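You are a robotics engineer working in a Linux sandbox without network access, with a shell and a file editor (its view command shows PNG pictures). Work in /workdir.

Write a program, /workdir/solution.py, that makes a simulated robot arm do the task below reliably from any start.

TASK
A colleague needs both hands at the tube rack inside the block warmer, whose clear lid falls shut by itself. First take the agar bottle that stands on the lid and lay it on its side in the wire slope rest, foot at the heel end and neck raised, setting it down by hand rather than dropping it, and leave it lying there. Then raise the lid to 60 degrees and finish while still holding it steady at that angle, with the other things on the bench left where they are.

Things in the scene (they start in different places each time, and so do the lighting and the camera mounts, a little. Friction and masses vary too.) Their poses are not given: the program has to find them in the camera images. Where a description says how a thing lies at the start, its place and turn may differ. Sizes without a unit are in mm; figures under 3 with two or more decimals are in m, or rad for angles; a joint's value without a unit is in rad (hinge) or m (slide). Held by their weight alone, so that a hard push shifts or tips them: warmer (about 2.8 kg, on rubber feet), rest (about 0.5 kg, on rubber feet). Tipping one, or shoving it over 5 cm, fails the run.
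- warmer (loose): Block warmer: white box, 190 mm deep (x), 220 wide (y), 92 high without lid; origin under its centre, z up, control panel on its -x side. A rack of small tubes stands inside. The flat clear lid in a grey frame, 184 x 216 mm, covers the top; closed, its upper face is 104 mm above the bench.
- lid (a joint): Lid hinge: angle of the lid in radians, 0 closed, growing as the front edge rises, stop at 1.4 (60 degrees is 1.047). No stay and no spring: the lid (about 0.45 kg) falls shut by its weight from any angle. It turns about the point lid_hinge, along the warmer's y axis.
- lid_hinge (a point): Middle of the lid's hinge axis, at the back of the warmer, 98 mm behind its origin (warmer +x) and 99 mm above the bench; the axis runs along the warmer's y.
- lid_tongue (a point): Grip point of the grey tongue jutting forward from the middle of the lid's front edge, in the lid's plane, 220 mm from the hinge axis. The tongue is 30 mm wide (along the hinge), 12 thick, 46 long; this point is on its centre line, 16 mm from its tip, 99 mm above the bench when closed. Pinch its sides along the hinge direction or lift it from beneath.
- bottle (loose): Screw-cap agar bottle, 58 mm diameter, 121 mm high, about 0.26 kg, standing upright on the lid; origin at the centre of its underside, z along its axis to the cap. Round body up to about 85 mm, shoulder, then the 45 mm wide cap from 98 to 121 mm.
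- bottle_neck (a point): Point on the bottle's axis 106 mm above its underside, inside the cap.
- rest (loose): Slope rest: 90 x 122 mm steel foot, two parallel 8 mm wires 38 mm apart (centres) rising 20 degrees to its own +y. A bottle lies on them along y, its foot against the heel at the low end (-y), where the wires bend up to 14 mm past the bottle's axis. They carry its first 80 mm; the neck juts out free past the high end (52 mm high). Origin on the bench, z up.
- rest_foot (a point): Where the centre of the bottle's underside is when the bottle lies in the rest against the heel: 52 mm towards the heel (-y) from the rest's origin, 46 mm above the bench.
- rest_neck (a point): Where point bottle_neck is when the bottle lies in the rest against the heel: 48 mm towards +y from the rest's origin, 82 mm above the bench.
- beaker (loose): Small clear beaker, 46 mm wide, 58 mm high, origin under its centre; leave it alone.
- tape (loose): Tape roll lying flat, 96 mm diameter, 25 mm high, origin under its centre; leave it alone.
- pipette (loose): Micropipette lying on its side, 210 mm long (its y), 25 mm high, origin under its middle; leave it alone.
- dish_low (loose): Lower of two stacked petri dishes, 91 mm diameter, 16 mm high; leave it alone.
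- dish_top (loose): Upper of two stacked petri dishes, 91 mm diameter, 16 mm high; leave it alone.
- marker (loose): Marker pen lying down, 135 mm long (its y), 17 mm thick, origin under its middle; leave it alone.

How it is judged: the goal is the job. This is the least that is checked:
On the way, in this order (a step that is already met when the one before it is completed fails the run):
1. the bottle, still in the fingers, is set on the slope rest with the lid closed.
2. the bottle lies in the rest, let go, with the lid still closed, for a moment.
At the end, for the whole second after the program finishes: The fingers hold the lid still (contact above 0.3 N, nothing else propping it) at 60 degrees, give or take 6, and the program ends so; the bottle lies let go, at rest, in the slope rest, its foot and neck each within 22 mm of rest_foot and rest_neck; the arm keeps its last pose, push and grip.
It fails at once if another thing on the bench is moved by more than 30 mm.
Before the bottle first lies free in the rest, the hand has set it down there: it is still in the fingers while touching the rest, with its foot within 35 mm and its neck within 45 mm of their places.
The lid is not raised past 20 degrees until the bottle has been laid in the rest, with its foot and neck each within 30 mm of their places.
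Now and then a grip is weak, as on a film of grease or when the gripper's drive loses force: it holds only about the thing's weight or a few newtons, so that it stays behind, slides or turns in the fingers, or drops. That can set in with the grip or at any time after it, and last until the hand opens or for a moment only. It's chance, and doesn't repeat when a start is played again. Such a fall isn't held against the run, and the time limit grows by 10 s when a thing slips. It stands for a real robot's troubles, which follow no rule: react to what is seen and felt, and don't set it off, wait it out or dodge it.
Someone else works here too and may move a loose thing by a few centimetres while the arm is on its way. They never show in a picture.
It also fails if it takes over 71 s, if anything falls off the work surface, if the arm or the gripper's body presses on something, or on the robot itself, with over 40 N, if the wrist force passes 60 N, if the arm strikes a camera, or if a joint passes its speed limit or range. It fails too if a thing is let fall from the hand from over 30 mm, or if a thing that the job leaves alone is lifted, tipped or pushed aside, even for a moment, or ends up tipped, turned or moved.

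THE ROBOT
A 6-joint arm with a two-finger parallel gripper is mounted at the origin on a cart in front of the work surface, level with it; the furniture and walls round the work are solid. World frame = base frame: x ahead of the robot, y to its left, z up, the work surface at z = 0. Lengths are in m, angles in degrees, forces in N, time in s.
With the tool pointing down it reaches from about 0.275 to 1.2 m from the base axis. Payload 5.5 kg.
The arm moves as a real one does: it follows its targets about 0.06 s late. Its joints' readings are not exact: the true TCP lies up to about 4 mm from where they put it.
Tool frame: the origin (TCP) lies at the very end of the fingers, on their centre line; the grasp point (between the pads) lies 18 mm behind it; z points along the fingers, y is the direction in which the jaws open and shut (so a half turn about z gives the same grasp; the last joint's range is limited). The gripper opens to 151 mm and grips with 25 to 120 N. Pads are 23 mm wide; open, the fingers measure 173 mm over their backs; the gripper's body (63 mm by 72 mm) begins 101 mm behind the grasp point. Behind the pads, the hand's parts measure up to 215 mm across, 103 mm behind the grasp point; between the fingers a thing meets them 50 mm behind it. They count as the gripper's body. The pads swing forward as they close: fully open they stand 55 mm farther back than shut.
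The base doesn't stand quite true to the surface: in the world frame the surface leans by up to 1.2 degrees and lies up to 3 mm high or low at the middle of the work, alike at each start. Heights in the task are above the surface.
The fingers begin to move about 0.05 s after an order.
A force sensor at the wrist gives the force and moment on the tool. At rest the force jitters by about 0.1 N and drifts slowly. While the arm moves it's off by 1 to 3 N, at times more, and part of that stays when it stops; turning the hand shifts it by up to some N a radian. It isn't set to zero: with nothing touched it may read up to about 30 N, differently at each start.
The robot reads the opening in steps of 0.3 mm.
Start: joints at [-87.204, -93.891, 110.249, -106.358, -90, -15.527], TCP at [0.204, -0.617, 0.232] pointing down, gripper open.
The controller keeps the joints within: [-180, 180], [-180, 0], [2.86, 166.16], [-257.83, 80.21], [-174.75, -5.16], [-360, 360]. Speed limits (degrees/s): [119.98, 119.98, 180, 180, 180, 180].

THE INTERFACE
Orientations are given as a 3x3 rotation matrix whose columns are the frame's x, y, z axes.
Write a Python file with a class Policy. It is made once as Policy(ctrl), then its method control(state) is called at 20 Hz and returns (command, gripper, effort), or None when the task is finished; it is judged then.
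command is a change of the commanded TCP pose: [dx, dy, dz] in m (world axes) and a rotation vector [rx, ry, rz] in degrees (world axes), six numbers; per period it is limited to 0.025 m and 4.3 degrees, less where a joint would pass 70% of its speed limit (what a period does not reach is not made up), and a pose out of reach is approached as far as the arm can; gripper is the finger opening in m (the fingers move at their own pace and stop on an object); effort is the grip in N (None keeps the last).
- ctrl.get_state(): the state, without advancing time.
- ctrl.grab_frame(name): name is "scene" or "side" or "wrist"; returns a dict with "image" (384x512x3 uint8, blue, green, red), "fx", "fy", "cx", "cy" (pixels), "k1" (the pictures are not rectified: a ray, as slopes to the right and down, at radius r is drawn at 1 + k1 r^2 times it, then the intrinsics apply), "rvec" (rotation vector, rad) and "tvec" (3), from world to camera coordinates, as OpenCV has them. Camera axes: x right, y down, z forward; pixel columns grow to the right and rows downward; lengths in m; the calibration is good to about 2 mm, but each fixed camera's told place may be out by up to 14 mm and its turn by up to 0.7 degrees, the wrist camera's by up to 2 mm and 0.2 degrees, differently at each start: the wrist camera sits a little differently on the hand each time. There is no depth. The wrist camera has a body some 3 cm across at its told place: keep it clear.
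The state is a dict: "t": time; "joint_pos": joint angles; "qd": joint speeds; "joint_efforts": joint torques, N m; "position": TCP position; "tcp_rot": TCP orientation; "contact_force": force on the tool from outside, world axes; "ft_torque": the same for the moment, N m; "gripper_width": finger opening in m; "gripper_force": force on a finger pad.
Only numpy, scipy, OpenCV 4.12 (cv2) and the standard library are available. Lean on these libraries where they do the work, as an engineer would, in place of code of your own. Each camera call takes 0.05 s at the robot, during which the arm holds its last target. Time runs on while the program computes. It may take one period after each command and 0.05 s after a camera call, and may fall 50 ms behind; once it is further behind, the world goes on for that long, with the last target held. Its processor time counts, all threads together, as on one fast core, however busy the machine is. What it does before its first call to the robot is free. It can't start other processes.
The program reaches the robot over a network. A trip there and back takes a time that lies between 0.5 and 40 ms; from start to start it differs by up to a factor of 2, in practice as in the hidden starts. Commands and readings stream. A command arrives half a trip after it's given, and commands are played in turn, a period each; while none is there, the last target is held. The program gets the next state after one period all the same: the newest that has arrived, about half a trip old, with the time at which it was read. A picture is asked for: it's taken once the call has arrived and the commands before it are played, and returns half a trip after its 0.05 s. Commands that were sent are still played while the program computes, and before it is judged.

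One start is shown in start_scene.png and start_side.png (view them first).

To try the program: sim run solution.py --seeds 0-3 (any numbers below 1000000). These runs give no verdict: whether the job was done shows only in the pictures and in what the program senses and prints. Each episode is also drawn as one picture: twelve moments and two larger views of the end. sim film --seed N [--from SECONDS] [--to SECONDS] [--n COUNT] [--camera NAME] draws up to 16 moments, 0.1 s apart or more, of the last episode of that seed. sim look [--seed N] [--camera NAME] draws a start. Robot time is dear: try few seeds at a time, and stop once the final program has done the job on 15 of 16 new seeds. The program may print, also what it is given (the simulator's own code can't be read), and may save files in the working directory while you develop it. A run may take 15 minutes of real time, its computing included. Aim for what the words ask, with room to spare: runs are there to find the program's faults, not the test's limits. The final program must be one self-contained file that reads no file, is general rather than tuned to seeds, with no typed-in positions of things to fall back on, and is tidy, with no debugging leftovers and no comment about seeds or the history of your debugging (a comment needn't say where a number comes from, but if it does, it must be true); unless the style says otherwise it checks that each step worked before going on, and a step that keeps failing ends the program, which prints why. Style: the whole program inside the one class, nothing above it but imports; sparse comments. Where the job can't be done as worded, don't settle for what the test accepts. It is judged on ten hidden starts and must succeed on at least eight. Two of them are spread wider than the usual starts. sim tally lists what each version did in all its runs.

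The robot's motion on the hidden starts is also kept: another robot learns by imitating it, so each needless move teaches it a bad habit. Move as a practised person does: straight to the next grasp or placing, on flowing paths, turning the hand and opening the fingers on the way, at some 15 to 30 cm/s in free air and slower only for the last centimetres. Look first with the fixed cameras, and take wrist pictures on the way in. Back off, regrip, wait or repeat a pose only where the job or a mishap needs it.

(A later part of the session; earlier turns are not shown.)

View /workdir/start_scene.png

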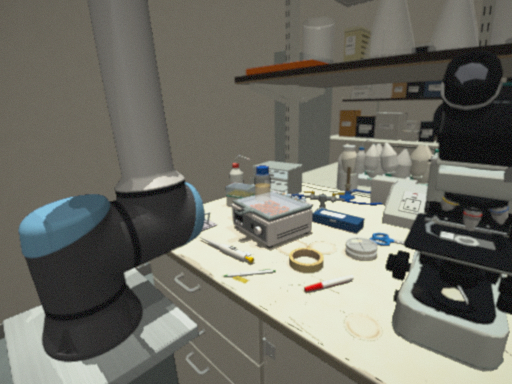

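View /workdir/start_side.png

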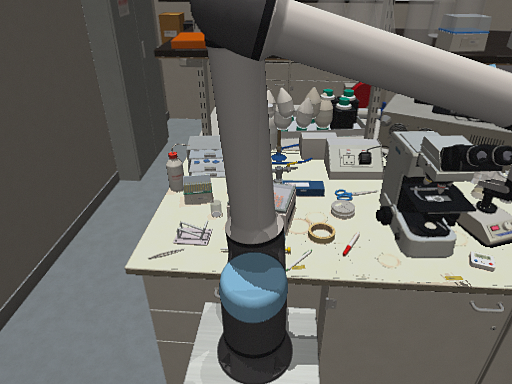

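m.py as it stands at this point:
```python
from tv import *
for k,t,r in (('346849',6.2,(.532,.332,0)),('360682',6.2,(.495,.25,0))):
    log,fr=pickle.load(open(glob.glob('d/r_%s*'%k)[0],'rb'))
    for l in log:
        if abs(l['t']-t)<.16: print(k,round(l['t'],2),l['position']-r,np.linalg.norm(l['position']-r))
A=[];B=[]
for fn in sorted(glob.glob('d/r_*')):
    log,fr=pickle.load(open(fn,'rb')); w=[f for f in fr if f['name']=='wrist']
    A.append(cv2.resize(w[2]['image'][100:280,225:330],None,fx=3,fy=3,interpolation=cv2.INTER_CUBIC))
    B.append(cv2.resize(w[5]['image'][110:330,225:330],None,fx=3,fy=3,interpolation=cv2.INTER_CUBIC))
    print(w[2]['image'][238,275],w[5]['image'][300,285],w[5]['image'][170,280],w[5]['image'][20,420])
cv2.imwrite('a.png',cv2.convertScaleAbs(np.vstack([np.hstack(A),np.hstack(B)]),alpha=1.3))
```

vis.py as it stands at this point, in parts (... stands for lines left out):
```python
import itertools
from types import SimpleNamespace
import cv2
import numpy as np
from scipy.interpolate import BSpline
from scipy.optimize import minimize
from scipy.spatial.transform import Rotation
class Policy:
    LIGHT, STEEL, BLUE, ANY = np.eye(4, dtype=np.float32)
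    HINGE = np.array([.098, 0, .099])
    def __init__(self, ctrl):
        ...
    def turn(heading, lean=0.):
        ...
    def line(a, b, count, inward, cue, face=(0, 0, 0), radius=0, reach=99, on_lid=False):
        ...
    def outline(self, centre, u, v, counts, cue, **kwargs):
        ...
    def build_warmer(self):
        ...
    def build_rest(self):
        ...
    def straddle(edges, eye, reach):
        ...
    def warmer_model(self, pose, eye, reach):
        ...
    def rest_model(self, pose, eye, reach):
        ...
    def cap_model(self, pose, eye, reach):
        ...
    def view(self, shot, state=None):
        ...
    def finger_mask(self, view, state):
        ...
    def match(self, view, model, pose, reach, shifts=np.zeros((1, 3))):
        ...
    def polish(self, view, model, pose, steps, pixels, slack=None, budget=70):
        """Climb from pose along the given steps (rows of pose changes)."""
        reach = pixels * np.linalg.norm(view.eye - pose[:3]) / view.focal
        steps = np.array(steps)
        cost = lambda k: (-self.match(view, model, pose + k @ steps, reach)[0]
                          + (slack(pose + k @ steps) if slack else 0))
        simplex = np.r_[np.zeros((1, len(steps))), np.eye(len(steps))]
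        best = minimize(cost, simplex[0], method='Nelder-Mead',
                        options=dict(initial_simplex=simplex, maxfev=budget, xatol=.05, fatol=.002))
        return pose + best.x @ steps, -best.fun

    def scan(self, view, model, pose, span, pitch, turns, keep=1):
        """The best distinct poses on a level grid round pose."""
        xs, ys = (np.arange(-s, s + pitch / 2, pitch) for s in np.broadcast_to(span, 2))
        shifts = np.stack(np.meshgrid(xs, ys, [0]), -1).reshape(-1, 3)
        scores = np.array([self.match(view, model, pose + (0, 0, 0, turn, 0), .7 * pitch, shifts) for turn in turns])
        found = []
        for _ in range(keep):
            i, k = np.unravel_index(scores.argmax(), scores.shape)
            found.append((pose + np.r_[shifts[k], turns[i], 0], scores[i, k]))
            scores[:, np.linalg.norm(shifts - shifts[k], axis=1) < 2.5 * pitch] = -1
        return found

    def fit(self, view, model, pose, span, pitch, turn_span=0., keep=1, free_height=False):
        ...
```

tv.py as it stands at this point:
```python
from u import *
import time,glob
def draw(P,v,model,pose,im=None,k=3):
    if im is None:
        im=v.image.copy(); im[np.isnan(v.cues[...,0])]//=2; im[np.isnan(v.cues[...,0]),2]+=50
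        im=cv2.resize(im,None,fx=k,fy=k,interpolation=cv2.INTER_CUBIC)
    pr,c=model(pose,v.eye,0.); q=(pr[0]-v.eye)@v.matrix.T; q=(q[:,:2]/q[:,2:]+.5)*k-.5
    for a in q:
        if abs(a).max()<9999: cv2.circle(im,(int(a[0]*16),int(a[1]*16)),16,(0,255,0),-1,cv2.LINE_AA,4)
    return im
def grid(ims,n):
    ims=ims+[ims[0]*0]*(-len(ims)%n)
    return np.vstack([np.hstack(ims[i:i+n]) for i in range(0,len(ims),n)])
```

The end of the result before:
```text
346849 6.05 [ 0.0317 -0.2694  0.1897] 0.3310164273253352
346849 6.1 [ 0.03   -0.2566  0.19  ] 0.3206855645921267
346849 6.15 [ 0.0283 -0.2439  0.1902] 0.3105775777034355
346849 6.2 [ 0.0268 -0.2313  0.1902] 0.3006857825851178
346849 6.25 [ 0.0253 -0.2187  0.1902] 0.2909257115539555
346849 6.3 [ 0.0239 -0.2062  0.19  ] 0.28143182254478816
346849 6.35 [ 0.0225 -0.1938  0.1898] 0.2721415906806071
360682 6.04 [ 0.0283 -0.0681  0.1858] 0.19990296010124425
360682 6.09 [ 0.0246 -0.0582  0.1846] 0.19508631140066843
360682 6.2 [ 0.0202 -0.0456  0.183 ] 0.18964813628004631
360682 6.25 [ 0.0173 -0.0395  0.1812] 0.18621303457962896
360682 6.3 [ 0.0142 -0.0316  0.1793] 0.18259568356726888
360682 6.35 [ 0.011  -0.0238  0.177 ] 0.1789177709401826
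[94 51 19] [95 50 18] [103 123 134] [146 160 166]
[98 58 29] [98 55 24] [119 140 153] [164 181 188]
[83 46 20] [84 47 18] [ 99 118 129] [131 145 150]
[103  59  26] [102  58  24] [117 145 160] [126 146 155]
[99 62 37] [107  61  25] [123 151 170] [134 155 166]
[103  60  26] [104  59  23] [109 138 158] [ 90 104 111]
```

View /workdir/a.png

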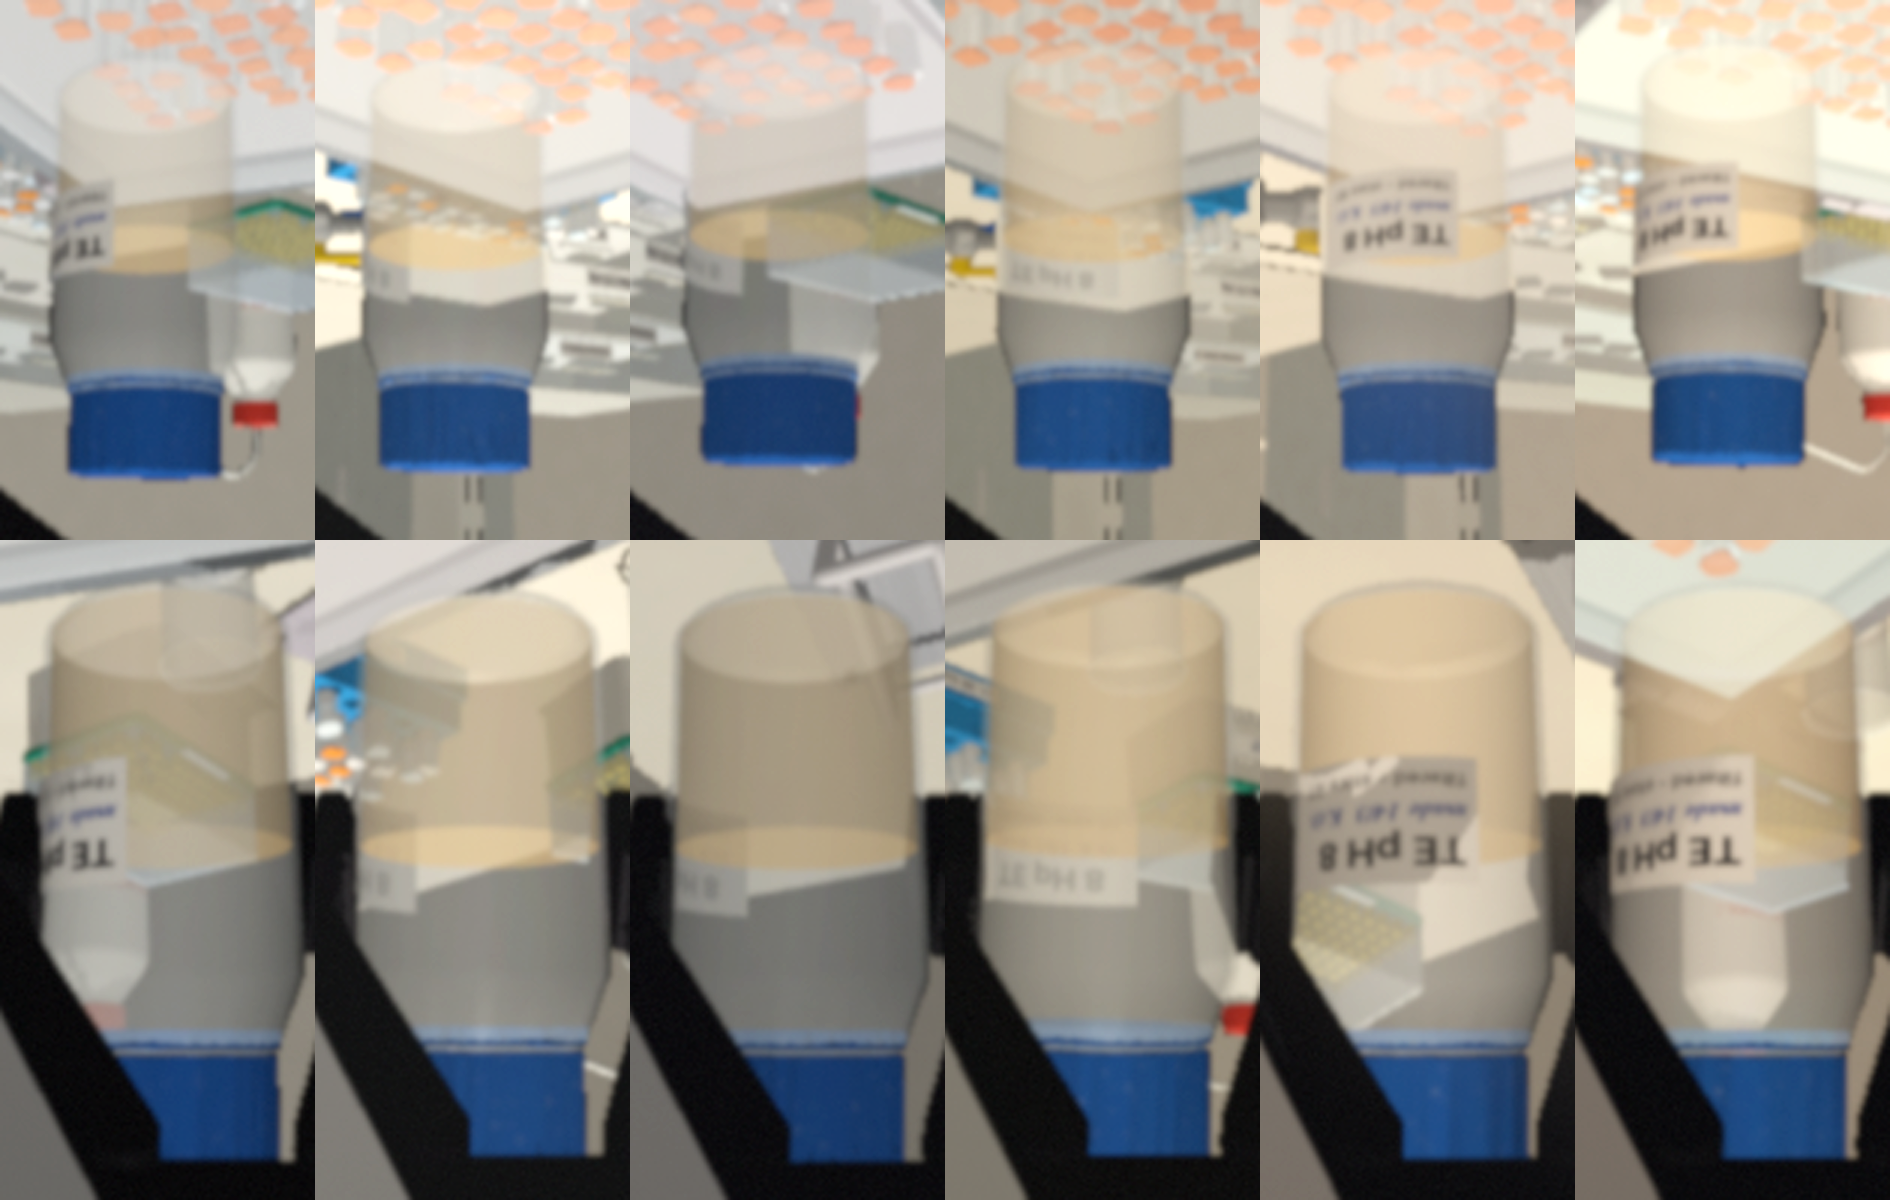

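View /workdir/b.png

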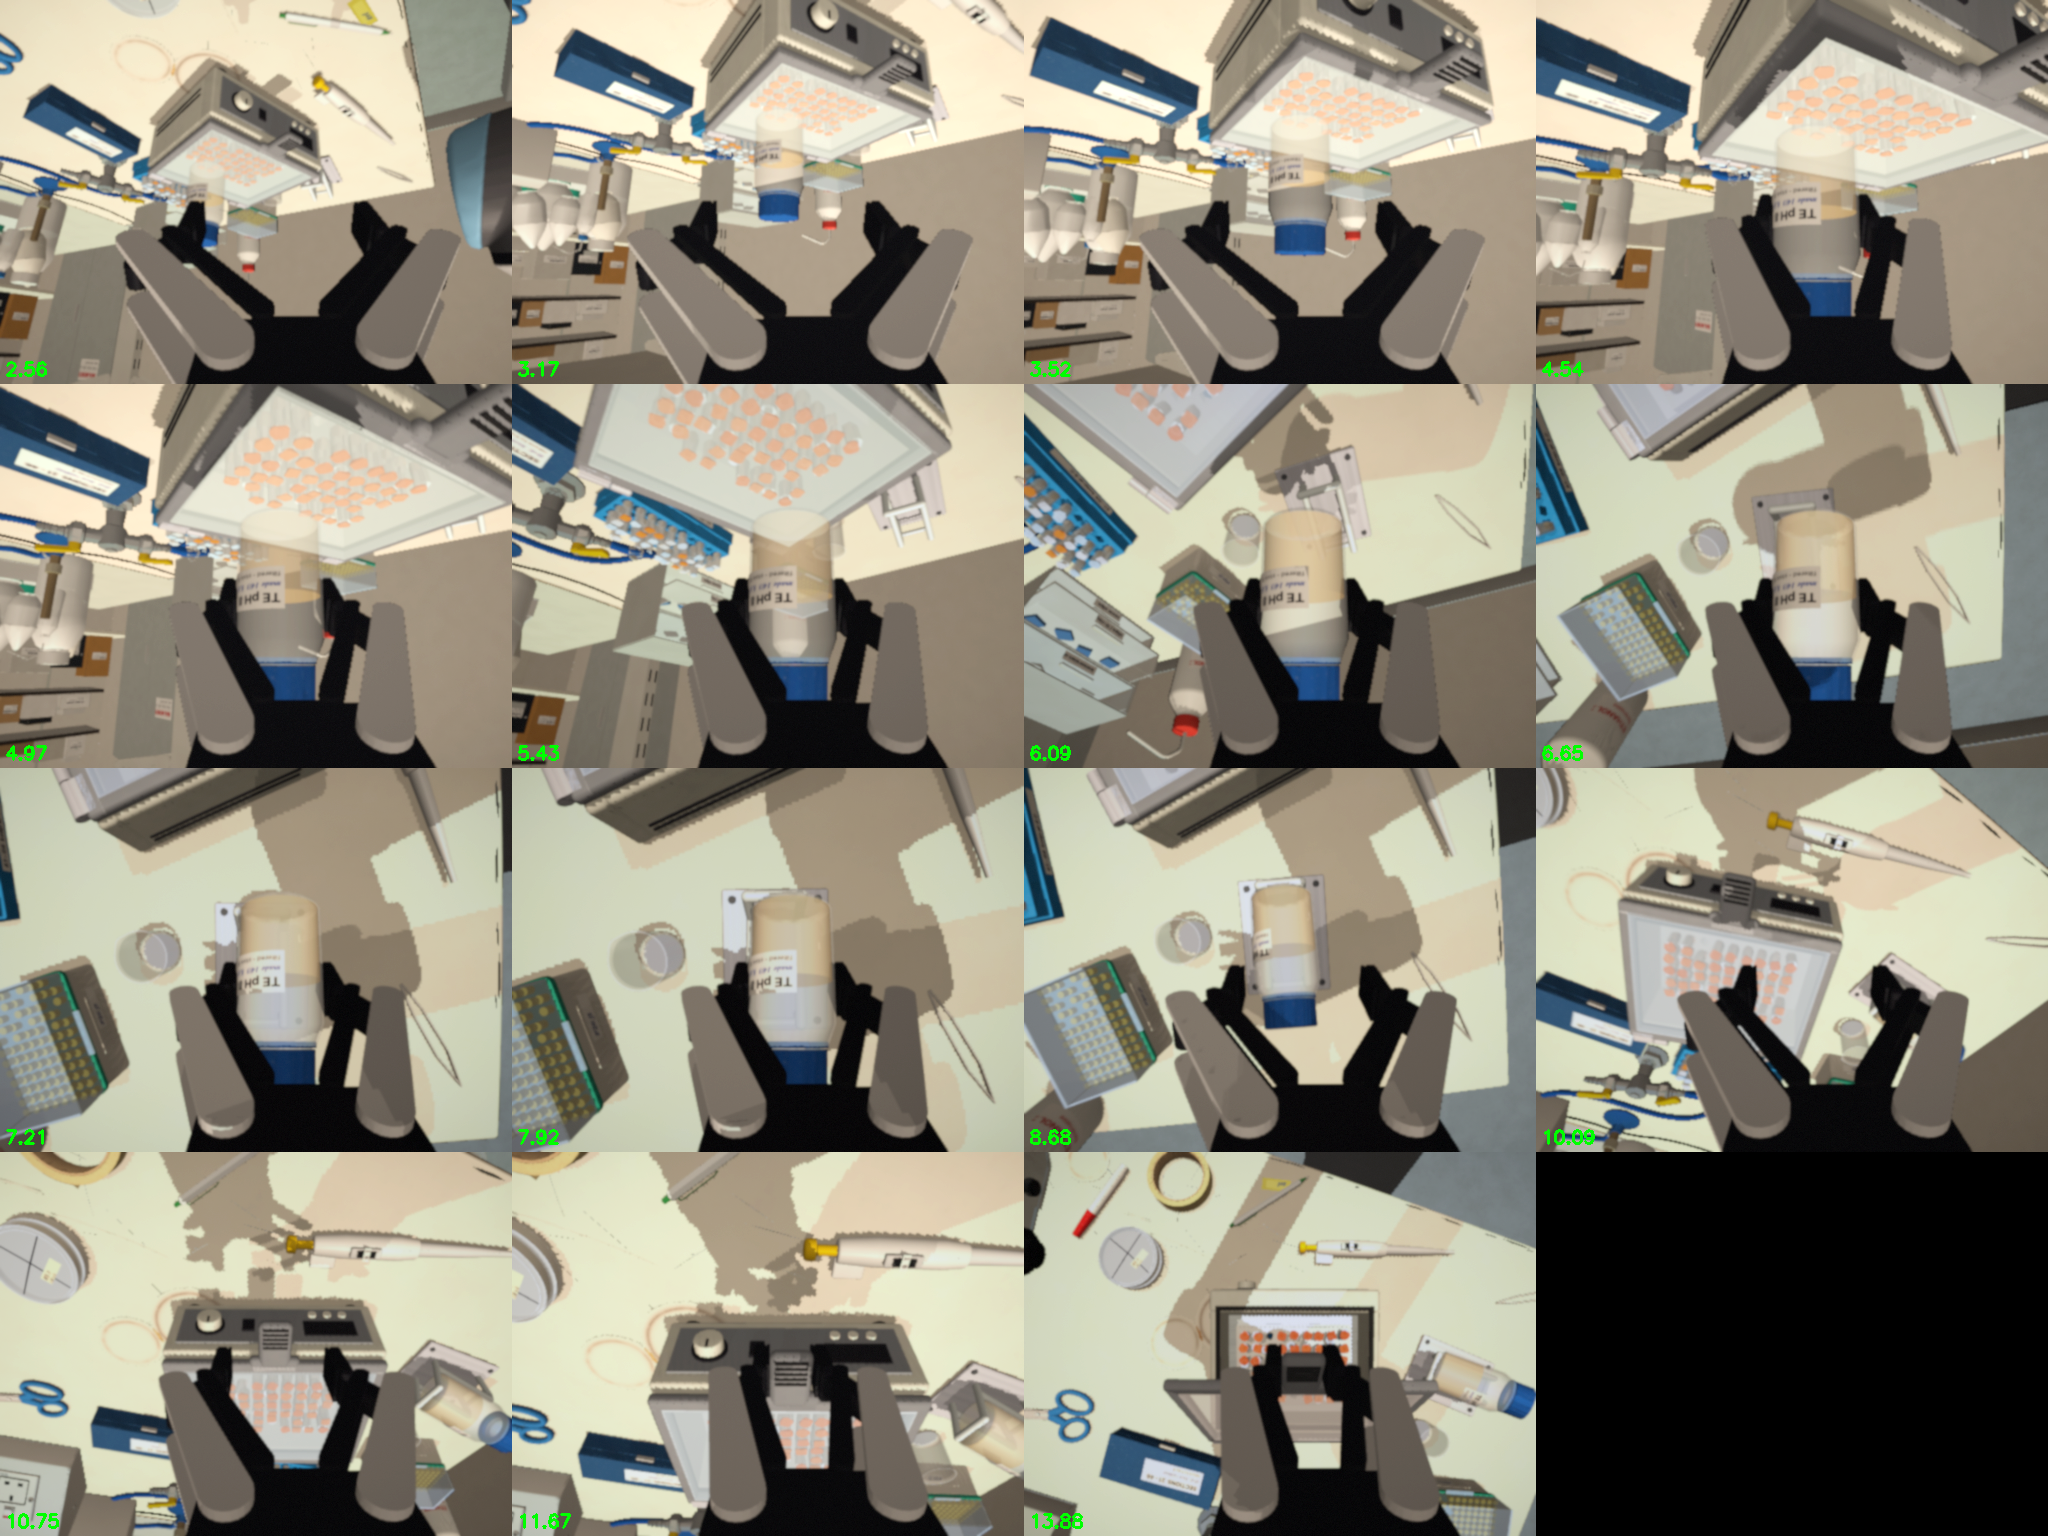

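```bash
cd /workdir; cat > vis.py <<'E'
import itertools
from types import SimpleNamespace

import cv2
import numpy as np
from scipy.interpolate import BSpline
from scipy.optimize import minimize
from scipy.spatial.transform import Rotation


class Policy:
    """Lays the agar bottle in the slope rest, then holds the warmer's lid at 60 degrees.

    Poses are five numbers (m, rad): x, y, z, heading, and then the hand's forward tilt,
    the bottle's lean or the lid's angle. The hand's place is its grasp point, the
    bottle's the centre of its cap.
    """

    # Cues: picture layer, gain, and whether the sign of the step counts.
    BRIGHTER, DARKER, CONTRAST = (0, 5, 1), (0, -4, 1), (0, 3, 0)
    STEEL, BLUE, AMBER = (1, 16, 1), (2, 2.5, 1), (3, 12, 1)

    HINGE = np.array([.098, 0, .099])
    CAP_HEIGHT = .1095

    def __init__(self, ctrl):
        cv2.setNumThreads(1)
        self.ctrl = ctrl
        self.steps, self.forces, self.opening, self.effort = None, [], .125, None
        self.warmer_edges, self.rest_edges = self.build_warmer(), self.build_rest()

    # ---- Edge models ----

    @staticmethod
    def turn(heading, lean=0.):
        c, s, cl, sl = np.cos(heading), np.sin(heading), np.cos(lean), np.sin(lean)
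        return np.array([[c * cl, -s, c * sl], [s * cl, c, s * sl], [-sl, 0, cl]])

    @staticmethod
    def line(a, b, count, inward, cue, face=(0, 0, 0), radius=0, reach=99, lid=False):
        """Samples of the edge from a to b (mm), whose inward side shows the cue."""
        a, b = np.array([a, b], float)
        return [np.r_[(a + (b - a) * (i + .5) / count) / 1000, (b - a) / np.linalg.norm(b - a),
                      inward, face, cue, radius / 1000, reach / 1000, lid] for i in range(count)]

    def rectangle(self, centre, u, v, counts, cue, **kind):
        centre, u, v = np.array([centre, u, v], float)
        return [row for p, q, count in ((u, v, counts[0]), (v, u, counts[1])) for side in (q, -q)
                for row in self.line(centre + side - p, centre + side + p, count, -side, cue, **kind)]

    def build_warmer(self):
        """Lid window and rim, control panel, display, tongue ribs, tongue sides and vents."""
        up, front = (0, 0, 1), (-1, 0, 0)
        rows = self.rectangle((0, 0, 104), (80.5, 0, 0), (0, 98, 0), (10, 12), self.BRIGHTER, face=up, reach=6, lid=True)
        rows += self.rectangle((0, 0, 101), (92, 0, 0), (0, 107.5, 0), (6, 6), self.CONTRAST, lid=True)
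        rows += self.rectangle((-97, 0, 49.5), (0, 96.5, 0), (0, 0, 28.5), (12, 4), self.DARKER, face=front)
        rows += self.rectangle((-98, 57, 57), (0, 26, 0), (0, 0, 12), (4, 2), self.DARKER, face=front, reach=6)
        rows += self.rectangle((-125, 0, 106), (11, 0, 0), (0, 11.5, 0), (4, 2), self.DARKER, face=up, reach=3, lid=True)
        for side in (-1, 1):
            rows += self.line((-136, 15 * side, 101), (-102, 15 * side, 101), 4, (0, -side, 0), self.CONTRAST, reach=3, lid=True)
            for z, way in ((27, 1), (41, -1)):
                rows += self.line((-63, 110.5 * side, z), (78, 110.5 * side, z), 6, (0, 0, way), self.DARKER,
                                  face=(0, side, 0), reach=6)
        return np.array(rows)

    def build_rest(self):
        """Steel foot, its four screws, the slope wires and the heel."""
        rows = self.rectangle((0, -10.5, 8), (45, 0, 0), (0, 61, 0), (10, 14), self.STEEL)
        wire = dict(cue=self.CONTRAST, radius=4, reach=4)
        for side in (-1, 1):
            x = 19 * side
            for y in (-62.5, 41.5):
                rows += self.rectangle((36 * side, y, 10), (3, 0, 0), (0, 3, 0), (2, 2), self.DARKER, reach=3)
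            for way in (-1, 1):
                rows += self.line((x, -42, 21), (x, 32, 48), 5, (way, 0, 0), **wire)
                rows += self.line((x, -48, 23), (x, -60, 57), 2, (way, 0, 0), **wire)
                rows += self.line((0, -60.5, 58), (x, -60.5, 58), 2, (0, way, 0), **wire)
        return np.array(rows)

    def straddle(self, edges, pose, eye, reach):
        """Pairs of probes on either side of the edges that can be seen from eye, and their cues."""
        frame = self.turn(pose[3])
        point, along, inward, face, cue = (edges[:, i:i + 3] for i in range(0, 15, 3))
        sight = (eye - pose[:3]) @ frame - point
        sight /= np.linalg.norm(sight, axis=1, keepdims=True)
        across = np.cross(along, sight)
        length = np.linalg.norm(across, axis=1, keepdims=True)
        across *= np.sign((across * inward).sum(1, keepdims=True)) / length
        seen = (length[:, 0] > .3) & (((face * sight).sum(1) > .12) | ~face.any(1))
        point = point - across * edges[:, 15:16]
        step = across * np.minimum(reach, edges[:, 16:17])
        return np.stack([point + step, point - step])[:, seen] @ frame.T + pose[:3], cue[seen]

    def warmer_model(self, pose, eye, reach):
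        edges = self.warmer_edges
        if pose[4]:
            edges, lid = edges.copy(), edges[:, 17] > 0
            edges[lid, :3] -= self.HINGE
            edges[lid, :12] = (edges[lid, :12].reshape(-1, 3) @ self.turn(0, pose[4]).T).reshape(-1, 12)
            edges[lid, :3] += self.HINGE
        return self.straddle(edges, pose, eye, reach)

    def rest_model(self, pose, eye, reach):
        return self.straddle(self.rest_edges, pose, eye, reach)

    def cylinder(self, pose, eye, reach, low, high, radius, cue):
        """Probes inside and outside the outline of a round part of the bottle, by height above its foot."""
        frame = self.turn(pose[3], pose[4])
        centre, half = pose[:3] + frame[:, 2] * ((low + high) / 2 - self.CAP_HEIGHT), (high - low) / 2
        ex, ey, ez = (eye - centre) @ frame
        flank = np.arccos(min(1, radius / np.hypot(ex, ey)))
        arc, column = np.arange(-.875, .9, .25), np.arange(-.75, .8, .3)
        rims = [np.pi + (np.pi - flank) * arc if end * ez > half else flank * arc for end in (-1, 1)]
        angle = np.arctan2(ey, ex) + np.concatenate([*rims, [flank] * 6, [-flank] * 6])
        unit = np.stack([np.cos(angle), np.sin(angle), np.concatenate([[-1] * 8, [1] * 8, column, column])], 1)
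        size = np.array([radius, radius, half])
        return np.stack([unit * (size - reach), unit * (size + reach)]) @ frame.T + centre, np.tile(cue, (28, 1))

    CAPDIM = (.098, .121, .0225)
    AGAR = (.004, .057, .027)

    def cap_model(self, pose, eye, reach):
        return self.cylinder(pose, eye, reach, *self.CAPDIM, self.BLUE)

    def bottle_model(self, pose, eye, reach):
        cap, agar = self.cap_model(pose, eye, reach), self.cylinder(pose, eye, reach, *self.AGAR, self.AMBER)
        return np.concatenate([cap[0], agar[0]], 1), np.concatenate([cap[1], agar[1]])

    # ---- Finding things in pictures ----

    def view(self, shot, state=None):
        lens = np.array([[shot['fx'], 0, shot['cx']], [0, shot['fy'], shot['cy']], [0, 0, 1]])
        image = cv2.undistort(shot['image'], lens, np.array([shot['k1'], 0, 0, 0]))
        blue, green, red = cv2.split(cv2.GaussianBlur(np.float32(image), (0, 0), .7) + 12)
        b, g, r = np.log(blue), np.log(green), np.log(red)
        light, cool = (b + g + r) / 3, b - (g + r) / 2
        bright = np.percentile(light[::4, ::4], 90)
        steel = np.where((light < bright - 1.1) | (np.abs(cool + .1) > .3), np.nan, cool - light / 8)
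        vivid = np.maximum(np.minimum(blue - red, 2.5 * (blue - green)) / np.exp(bright - 1), -.6)
        layers = np.stack([light, steel, vivid, np.maximum(r - b, 0)])
        layers[:, [0, -1]] = np.nan
        rot = cv2.Rodrigues(np.array(shot['rvec'], float))[0]
        view = SimpleNamespace(layers=layers, eye=-rot.T @ np.ravel(shot['tvec']), matrix=lens @ rot, focal=shot['fx'], image=image)
        if state is not None:
            self.hide(view, self.hand_parts(state))
        return view

    @staticmethod
    def hand_parts(state):
        half = state['gripper_width'] / 2
        back = .08 - np.sqrt(max(.08 ** 2 - half ** 2, 0))
        pad = [(x, half + y, z - back) for x in (-.013, .013)
               for y, z in ((-.001, .003), (.013, .003), (-.001, -.04), (.03, -.04))]
        link = [(x, y, z) for x, inner in ((-.013, 0), (.021, .012))
                for y, z in ((half + inner, -.036 - back), (half + .042, -.036 - back), (.006 + inner, -.125), (.045, -.15))]
        palm = list(itertools.product((-.02, .02), (0, .05), (-.118, -.16)))
        return [(np.array(part) * (1, side, 1)) @ np.transpose(state['tcp_rot']) + state['position']
                for part in (pad, link, palm) for side in (-1, 1)]

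    @staticmethod
    def hide(view, parts):
        """Blanks what the convex parts cover."""
        for points in parts:
            pixels = (points - view.eye) @ view.matrix.T
            hull = cv2.convexHull(np.int32(pixels[:, :2] / pixels[:, 2:]))
            for layer in view.layers:
                cv2.fillConvexPoly(layer, hull, np.nan)

    @staticmethod
    def match(view, model, pose, reach, shifts=np.zeros((1, 3))):
        """Mean edge response (-1 to 1) of a model at pose, for each shift of it."""
        probes, cue = model(pose, view.eye, reach)
        probes = np.float32((probes.reshape(-1, 3) - view.eye) @ view.matrix.T)
        shifts = np.float32(shifts @ view.matrix.T)
        layer, gain, signed = np.float32(cue).T
        u, v, w = (probes[:, i] + shifts[:, i:i + 1] for i in range(3))
        _, rows, columns = view.layers.shape
        w = np.maximum(w, 1e-3)
        v = np.clip(v / w, 0, rows - 1) + np.tile(layer * rows, 2)
        values = cv2.remap(view.layers.reshape(-1, columns), u / w, v, cv2.INTER_LINEAR, borderValue=np.nan)
        step = (values[:, :len(cue)] - values[:, len(cue):]) * gain
        size = np.abs(step)
        step = np.where(signed > 0, step, size - .2) / (1 + size)
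        return np.nansum(step, 1) / (.7 * np.isfinite(step).sum(1) + .3 * len(cue))

    def polish(self, views, model, pose, steps, penalty=lambda pose: 0):
        """Climbs to the best match, along the given steps of the pose."""
        reaches = [1.3 * np.linalg.norm(view.eye - pose[:3]) / view.focal for view in views]
        steps = np.array(steps)

        def cost(k):
            trial = pose + k @ steps
            return penalty(trial) - sum(self.match(v, model, trial, r)[0] for v, r in zip(views, reaches)) / len(views)

        simplex = np.r_[np.zeros((1, len(steps))), np.eye(len(steps))]
        best = minimize(cost, simplex[0], method='Nelder-Mead',
                        options=dict(initial_simplex=simplex, maxfev=20 * len(steps), xatol=.1, fatol=.002))
        return pose + best.x @ steps, -best.fun

    def scan(self, view, model, pose, span, pitch, turns, keep=1):
        """The best distinct poses on a level grid round pose."""
        xs, ys = (np.arange(-s, s + pitch / 2, pitch) for s in np.broadcast_to(span, 2))
        shifts = np.stack(np.meshgrid(xs, ys, [0]), -1).reshape(-1, 3)
        reach = max(.7 * pitch, np.linalg.norm(view.eye - pose[:3]) / view.focal)
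        scores = np.array([self.match(view, model, pose + (0, 0, 0, turn, 0), reach, shifts) for turn in turns])
        found = []
        for _ in range(keep):
            i, k = np.unravel_index(scores.argmax(), scores.shape)
            found.append((pose + np.r_[shifts[k], turns[i], 0], scores[i, k]))
            scores[:, np.linalg.norm(shifts - shifts[k], axis=1) < 2.5 * pitch] = -1
        return found

    def fit(self, view, model, pose, span, pitch, turn_span=0., keep=1, height=0.):
        """Coarse-to-fine search round pose; height is the leeway of z."""
        count = int(np.ceil(turn_span / (12 * pitch)))
        found = self.scan(view, model, pose, span, pitch, np.arange(-count, count + 1) * 12 * pitch, keep)
        while pitch > .003:
            turns = np.arange(-2, 3) * 4 * pitch if count else [0]
            found = [self.scan(view, model, p, pitch, pitch / 3, turns)[0] for p, _ in found]
            found = sorted(found, key=lambda f: -f[1])[:(len(found) + 1) // 2]
            pitch /= 3
        best = found[0][0]
        steps = [(.0015, 0, 0, 0, 0), (0, .0015, 0, 0, 0)] + [(0, 0, 0, .02, 0)] * bool(count)
        if not height:
            return self.polish([view], model, best, steps)
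        steps.append(np.r_[.015 * (best[:3] - view.eye), 0, 0])
        return self.polish([view], model, best, steps, lambda p: .005 * ((p[2] - pose[2]) / height) ** 2)
E
sed -i 's/v.cues\[...,0\]/v.layers[0]/g' tv.py
cat > m.py <<'E'
from tv import *
from vis import Policy
P=Policy(None)
A=[];B=[]
for fn in sorted(glob.glob('d/s_*')):
    f=pickle.load(open(fn,'rb')); t0=time.process_time()
    v=P.view(f['scene']); s=P.view(f['side']); t1=time.process_time()
    w,ws=P.fit(v,P.warmer_model,np.array([.6,0,0,0,0]),(.16,.26),.014,.7,keep=3); t2=time.process_time()
    c,cs=P.fit(v,P.cap_model,np.r_[w[:2],.2135,0,0],.12,.008); t3=time.process_time()
    r,rs=P.fit(s,P.rest_model,np.array([.52,.2,0,0,0]),(.18,.26),.012,.8,keep=6); t4=time.process_time()
    s2=P.view(f['side']); P.hide(s2,[r[:3]+np.array([(x,y,z) for x in (-.06,.06) for y in (-.08,.07) for z in (0,.05)])])
    r2=P.fit(s2,P.rest_model,np.array([.52,.2,0,0,0]),(.18,.26),.012,.8,keep=6)
    print(fn[4:10],w[[0,1,3]].round(3),round(ws,2),(c[:2]-w[:2]).round(3),round(cs,2),r[[0,1,3]].round(3),round(rs,2),'false',r2[0][:2].round(2),round(r2[1],2),np.diff([t0,t1,t2,t3,t4]).round(3))
print()
for fn in sorted(glob.glob('d/r_*')):
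    log,fr=pickle.load(open(fn,'rb')); w=[f for f in fr if f['name']=='wrist']
    cap=w[3]['est']['cap']; print(fn,cap,'warmer z',w[-1]['est']['warmer'][2].round(4))
    vs=[P.view(f,f['st']) for f in w[:3]]
    d=cap[:2]-vs[2].eye[:2]; d/=np.linalg.norm(d); M=np.array([[d[0],d[1],0],[-d[1],d[0],0],[0,0,1]])
    for i in (1,2):
        c,s=P.fit(vs[i],P.cap_model,cap,.03,.005,height=.02); print('  ',i,(M@(c-cap)[:3]*1000).round(1),round(s,2))
    st=np.c_[M*np.array([[.004],[.001],[.001]]),np.zeros((3,2))]
    for sl in (vs[1:],vs):
        c2,s=P.polish(sl,P.cap_model,c,st); print('   j',(M@(c2-cap)[:3]*1000).round(1),round(s,2))
    A.append(draw(P,vs[1],P.bottle_model,c2,k=4)[400:1100,920:1280]);B.append(draw(P,vs[2],P.bottle_model,c2,k=4)[400:1100,920:1280])
cv2.imwrite('a.png',np.vstack([grid(A,6),grid(B,6)]))
E
python3 m.py
```

View /workdir/a.png

```text
335297 [ 0.53  -0.071  0.084] 0.43 [0.019 0.045] 0.74 [0.531 0.349 0.038] 0.31 false [0.4  0.08] 0.21 [0.056 0.157 0.015 0.161]
336199 [0.548 0.01  0.455] 0.4 [0.042 0.019] 0.69 [ 0.466  0.347 -0.257] 0.36 false [0.67 0.32] 0.25 [0.048 0.113 0.012 0.145]
341728 [ 0.598 -0.005 -0.155] 0.36 [ 0.035 -0.01 ] 0.67 [0.574 0.306 0.526] 0.37 false [0.37 0.  ] 0.26 [0.029 0.099 0.01  0.147]
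344909 [ 0.555 -0.133  0.031] 0.49 [ 0.034 -0.003] 0.71 [ 0.513  0.364 -0.172] 0.36 false [0.7  0.32] 0.3 [0.024 0.104 0.014 0.142]
345205 [ 0.548 -0.134  0.319] 0.37 [-0.016 -0.016] 0.74 [0.691 0.316 0.303] 0.29 false [0.57 0.21] 0.29 [0.025 0.097 0.012 0.14 ]
346849 [ 0.55  -0.066 -0.157] 0.41 [ 0.    -0.029] 0.72 [ 0.541  0.327 -0.135] 0.37 false [0.7  0.31] 0.31 [0.028 0.101 0.011 0.145]
348436 [0.605 0.072 0.098] 0.45 [0.021 0.062] 0.65 [0.48  0.384 0.044] 0.32 false [0.69 0.33] 0.31 [0.024 0.1   0.012 0.128]
350620 [ 0.572 -0.023  0.005] 0.36 [0.028 0.046] 0.69 [0.674 0.305 0.28 ] 0.27 false [0.52 0.18] 0.25 [0.02  0.084 0.011 0.122]
350865 [ 0.553 -0.022 -0.409] 0.43 [0.038 0.027] 0.73 [0.471 0.292 0.231] 0.29 false [0.38 0.09] 0.28 [0.017 0.101 0.014 0.129]
351126 [ 0.559  0.1   -0.143] 0.46 [ 0.026 -0.007] 0.66 [0.469 0.372 0.13 ] 0.32 false [0.69 0.32] 0.27 [0.023 0.108 0.016 0.138]
351380 [ 0.584 -0.027 -0.281] 0.42 [-0.019  0.043] 0.71 [0.502 0.21  0.01 ] 0.28 false [0.72 0.31] 0.3 [0.017 0.087 0.013 0.164]
352436 [ 0.564 -0.085 -0.269] 0.32 [ 0.004 -0.01 ] 0.73 [0.43  0.352 0.366] 0.33 false [0.69 0.33] 0.24 [0.02  0.09  0.012 0.126]
353415 [ 0.616  0.051 -0.037] 0.47 [ 0.032 -0.013] 0.7 [0.473 0.313 0.371] 0.35 false [0.68 0.31] 0.3 [0.017 0.105 0.009 0.11 ]
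354700 [ 0.592  0.065 -0.402] 0.45 [ 0.021 -0.005] 0.72 [0.477 0.335 0.23 ] 0.37 false [0.68 0.3 ] 0.29 [0.018 0.073 0.009 0.108]
357150 [ 0.598 -0.067 -0.257] 0.42 [-0.01  -0.034] 0.76 [ 0.457  0.251 -0.148] 0.4 false [0.68 0.3 ] 0.28 [0.017 0.073 0.015 0.112]
360682 [0.577 0.005 0.352] 0.42 [ 0.02  -0.043] 0.72 [ 0.496  0.227 -0.093] 0.33 false [0.69 0.28] 0.28 [0.019 0.073 0.01  0.107]

d/r_341728_17958.pkl [ 0.6014 -0.0383  0.2174  0.      0.    ] warmer z 0.0024
   1 [-5.1  0.3 -2.1] 0.63
   2 [ 3.1  0.  -1.4] 0.63
   j [ 3.2  0.1 -1.5] 0.64
   j [ 3.2  0.1 -1.5] 0.43
d/r_346849_17953.pkl [ 0.5654 -0.0893  0.2176  0.      0.    ] warmer z 0.0015
   1 [-5.7  0.8 -0. ] 0.63
   2 [ 4.8  0.2 -1.8] 0.61
   j [ 3.9  0.4 -1.3] 0.63
   j [ 3.9  0.4 -1.3] 0.42
d/r_348217_17828.pkl [ 0.5897 -0.0126  0.2181  0.      0.    ] warmer z 0.0027
   1 [ 5.7  0.3 -2.5] 0.62
   2 [ 2.6 -0.2 -1.7] 0.61
   j [ 2.4 -0.  -1.4] 0.62
   j [ 0.5 -0.1 -1.2] 0.56
d/r_352436_18019.pkl [ 0.535  -0.1161  0.2172  0.      0.    ] warmer z 0.0018
   1 [-7.   0.5 -1.6] 0.7
   2 [ 3.2  0.1 -0.8] 0.67
   j [ 1.4  0.3 -0.9] 0.69
   j [-3.3  0.3 -0.4] 0.62
d/r_357150_17829.pkl [ 0.5968 -0.0883  0.217   0.      0.    ] warmer z 0.0018
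   1 [-11.8   0.7  -1.4] 0.63
   2 [-0.7  0.2 -1.2] 0.62
   j [-0.8  0.4 -1.3] 0.62
   j [-5.6  0.5 -1.1] 0.54
d/r_360682_18019.pkl [ 0.5874 -0.0314  0.2174  0.      0.    ] warmer z 0.0017
   1 [ 6.3  0.1 -2.7] 0.67
   2 [ 1.  -0.1 -1.7] 0.67
   j [ 3.1  0.  -1.9] 0.67
   j [ 2.2  0.1 -1.8] 0.6
```

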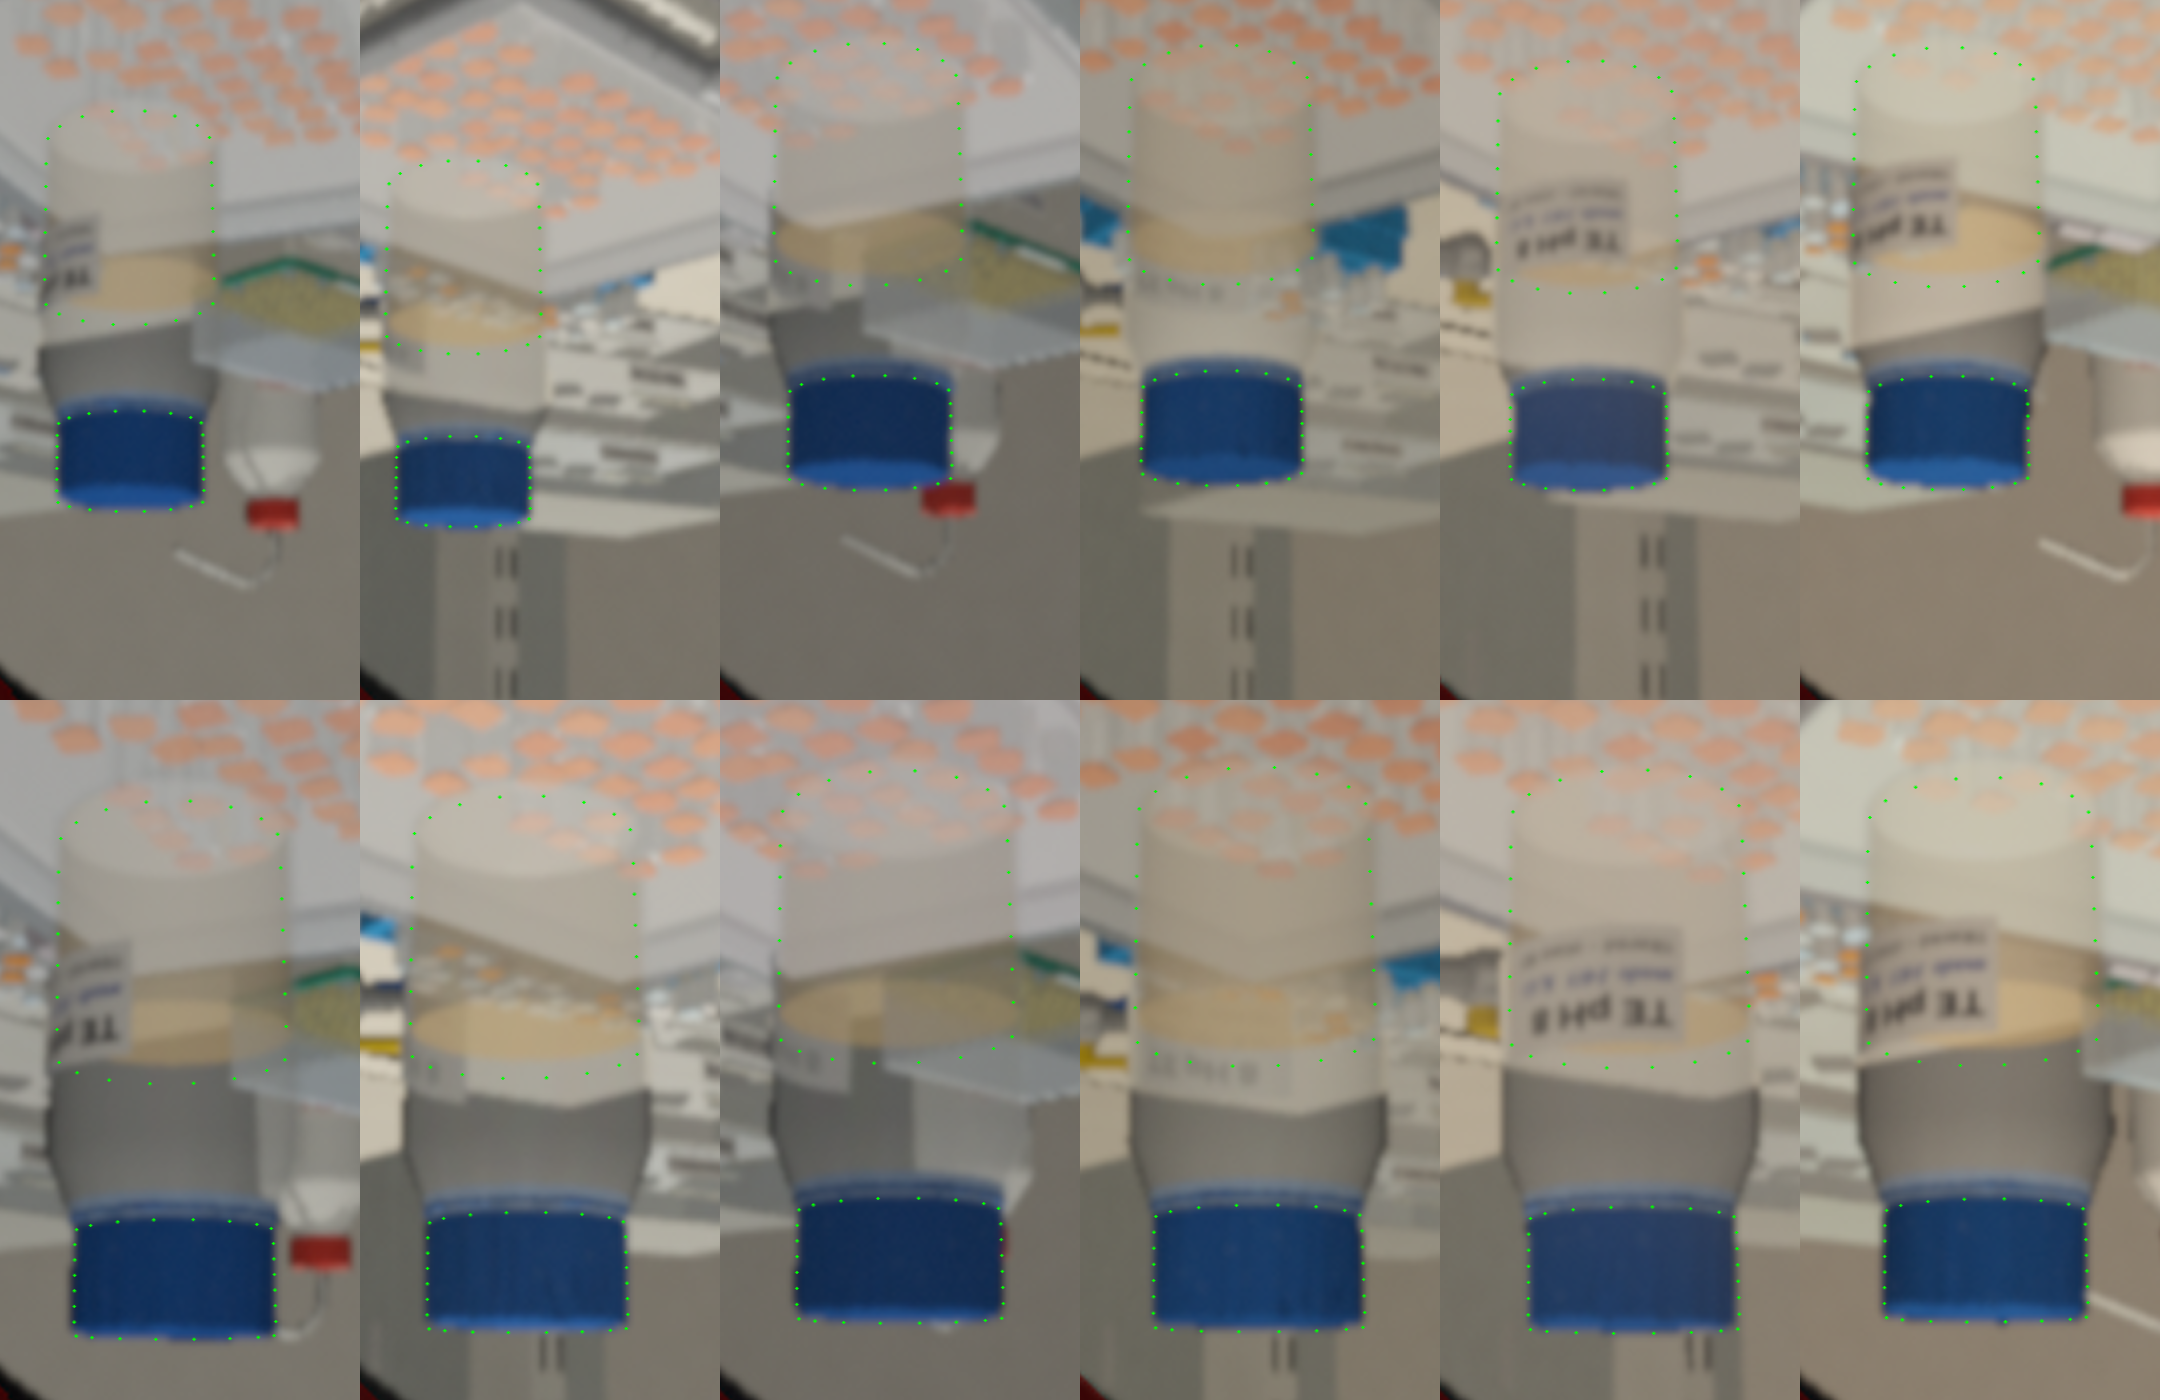

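```bash
cd /workdir; python3 - <<'E'
v=open('vis.py').read()
v=v.replace("AGAR = (.004, .057, .027)","AGAR = (.003, .052, .0273)")
v=v.replace("""        wire = dict(cue""","""        rows += self.rectangle((0, -10.5, 0), (60, 0, 0), (0, 78, 0), (PL, PL+2*bool(PL)), self.PLAIN, reach=4)
        wire = dict(cue""")
v=v.replace("BRIGHTER, DARKER, CONTRAST = (0, 5, 1), (0, -4, 1), (0, 3, 0)","BRIGHTER, DARKER, CONTRAST, PLAIN = (0, 5, 0), (0, -4, 0), (0, 3, 1), (0, 5, -1)")
v=v.replace("(1, 16, 1), (2, 2.5, 1), (3, 12, 1)","(1, 16, 0), (2, 2.5, 0), (3, 12, 0)")
v=v.replace("np.where(signed > 0, step, size - .2)","np.where(unsigned, unsigned * (size - .2), step)").replace("layer, gain, signed =","layer, gain, unsigned =")
v=v.replace("class Policy:","PL=4\nclass Policy:")
open('vis.py','w').write(v)
E
cat > m.py <<'E'
from tv import *
import vis
from vis import Policy
truth={'335297':(.531,.349),'336199':(.466,.347),'341728':(.574,.306),'344909':(.513,.364),'345205':(.566,.207),'346849':(.541,.327),'348436':(.48,.384),'350620':(.52,.18),'350865':(.471,.292),'351126':(.469,.372),'351380':(.502,.21),'352436':(.43,.352),'353415':(.473,.313),'354700':(.477,.335),'357150':(.457,.251),'360682':(.496,.227)}
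def both(P,mk,t):
    r,rs=P.fit(mk(),P.rest_model,np.array([t[0],t[1],0,0,0]),.03,.008,.8)
    s2=mk(); P.hide(s2,[r[:3]+np.array([(x,y,z) for x in (-.04,.04) for y in (-.06,.05) for z in (0,.05)])])
    r2=P.fit(s2,P.rest_model,np.array([.52,.2,0,0,0]),(.18,.26),.012,.8,keep=6)
    g=P.fit(mk(),P.rest_model,np.array([.52,.2,0,0,0]),(.18,.26),.012,.8,keep=6)
    return '%.2f/%.2f%s'%(rs,r2[1],' ' if np.linalg.norm(g[0][:2]-r[:2])<.015 else '!')
for pl in (0,4,7):
    vis.PL=pl; P=Policy(None); print(pl)
    print(*[both(P,lambda:P.view(pickle.load(open(fn,'rb'))['side']),truth[fn[4:10]]) for fn in sorted(glob.glob('d/s_*'))])
    for fn in sorted(glob.glob('d/r_*')):
        log,fr=pickle.load(open(fn,'rb')); w=[f for f in fr if f['name']=='wrist']
        t=w[6]['est']['rest']
        print('  ',*[both(P,lambda:P.view(f,f['st']),t) for f in (w[0],w[1],w[4],w[5],w[6],w[7])])
E
python3 m.py
```

```text
0
0.31/0.24  0.36/0.25  0.37/0.26  0.36/0.31  0.28/0.29! 0.37/0.32  0.31/0.31  0.25/0.27! 0.33/0.28  0.32/0.27  0.28/0.30  0.33/0.24  0.35/0.30  0.37/0.29  0.40/0.28  0.32/0.28 
   0.20/0.18  0.15/0.17! 0.12/0.15! 0.27/0.14  0.11/0.20  0.18/0.17 
   0.26/0.17  0.29/0.18  0.23/0.17  0.37/0.16  0.30/0.32  0.25/0.29 
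   0.25/0.16  0.26/0.14  0.29/0.16  0.31/0.15  0.30/0.19  0.29/0.16 
   0.31/0.15  0.28/0.16  0.09/0.16! 0.30/0.19  0.29/0.38  0.21/0.36 
   0.26/0.17  0.26/0.14  0.36/0.13  0.37/0.26  0.28/0.28  0.21/0.30!
   0.16/0.18! 0.13/0.20! 0.05/0.15! 0.28/0.12  0.33/0.14  0.27/0.29 
4
0.26/0.21  0.31/0.21  0.33/0.21  0.30/0.27  0.24/0.26! 0.32/0.29  0.27/0.28  0.22/0.24! 0.28/0.20  0.29/0.23  0.23/0.27! 0.29/0.22  0.31/0.26  0.33/0.22  0.35/0.25  0.29/0.25 
   0.18/0.15  0.13/0.18! 0.11/0.14! 0.24/0.12  0.09/0.24  0.17/0.15 
   0.24/0.15  0.26/0.12  0.21/0.14  0.33/0.18  0.28/0.28  0.23/0.25 
   0.21/0.14  0.21/0.14  0.27/0.14  0.29/0.21  0.28/0.15  0.25/0.16 
   0.26/0.14  0.24/0.15  0.09/0.13! 0.27/0.17  0.26/0.32  0.19/0.30!
   0.23/0.14  0.23/0.12  0.33/0.23  0.33/0.24  0.26/0.25  0.19/0.25!
   0.13/0.15! 0.12/0.17! 0.05/0.13! 0.26/0.12  0.30/0.12  0.23/0.24 
7
0.23/0.18  0.29/0.19  0.31/0.21  0.28/0.26  0.23/0.25! 0.29/0.27  0.26/0.25  0.20/0.23! 0.27/0.17  0.27/0.22  0.21/0.25! 0.27/0.21  0.29/0.24  0.31/0.18  0.32/0.17  0.28/0.23 
   0.16/0.11  0.12/0.17! 0.09/0.10! 0.21/0.12  0.12/0.23  0.16/0.14 
   0.22/0.14  0.24/0.12  0.20/0.12  0.32/0.18  0.27/0.27  0.22/0.16!
   0.19/0.13  0.19/0.13  0.26/0.13  0.27/0.12  0.26/0.14  0.25/0.14 
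   0.24/0.13  0.23/0.14  0.09/0.11! 0.25/0.17  0.25/0.30  0.18/0.27!
   0.22/0.12  0.22/0.12  0.32/0.23  0.31/0.23  0.25/0.23  0.18/0.22!
   0.13/0.13! 0.11/0.14! 0.05/0.11! 0.24/0.12  0.29/0.13  0.22/0.22
```

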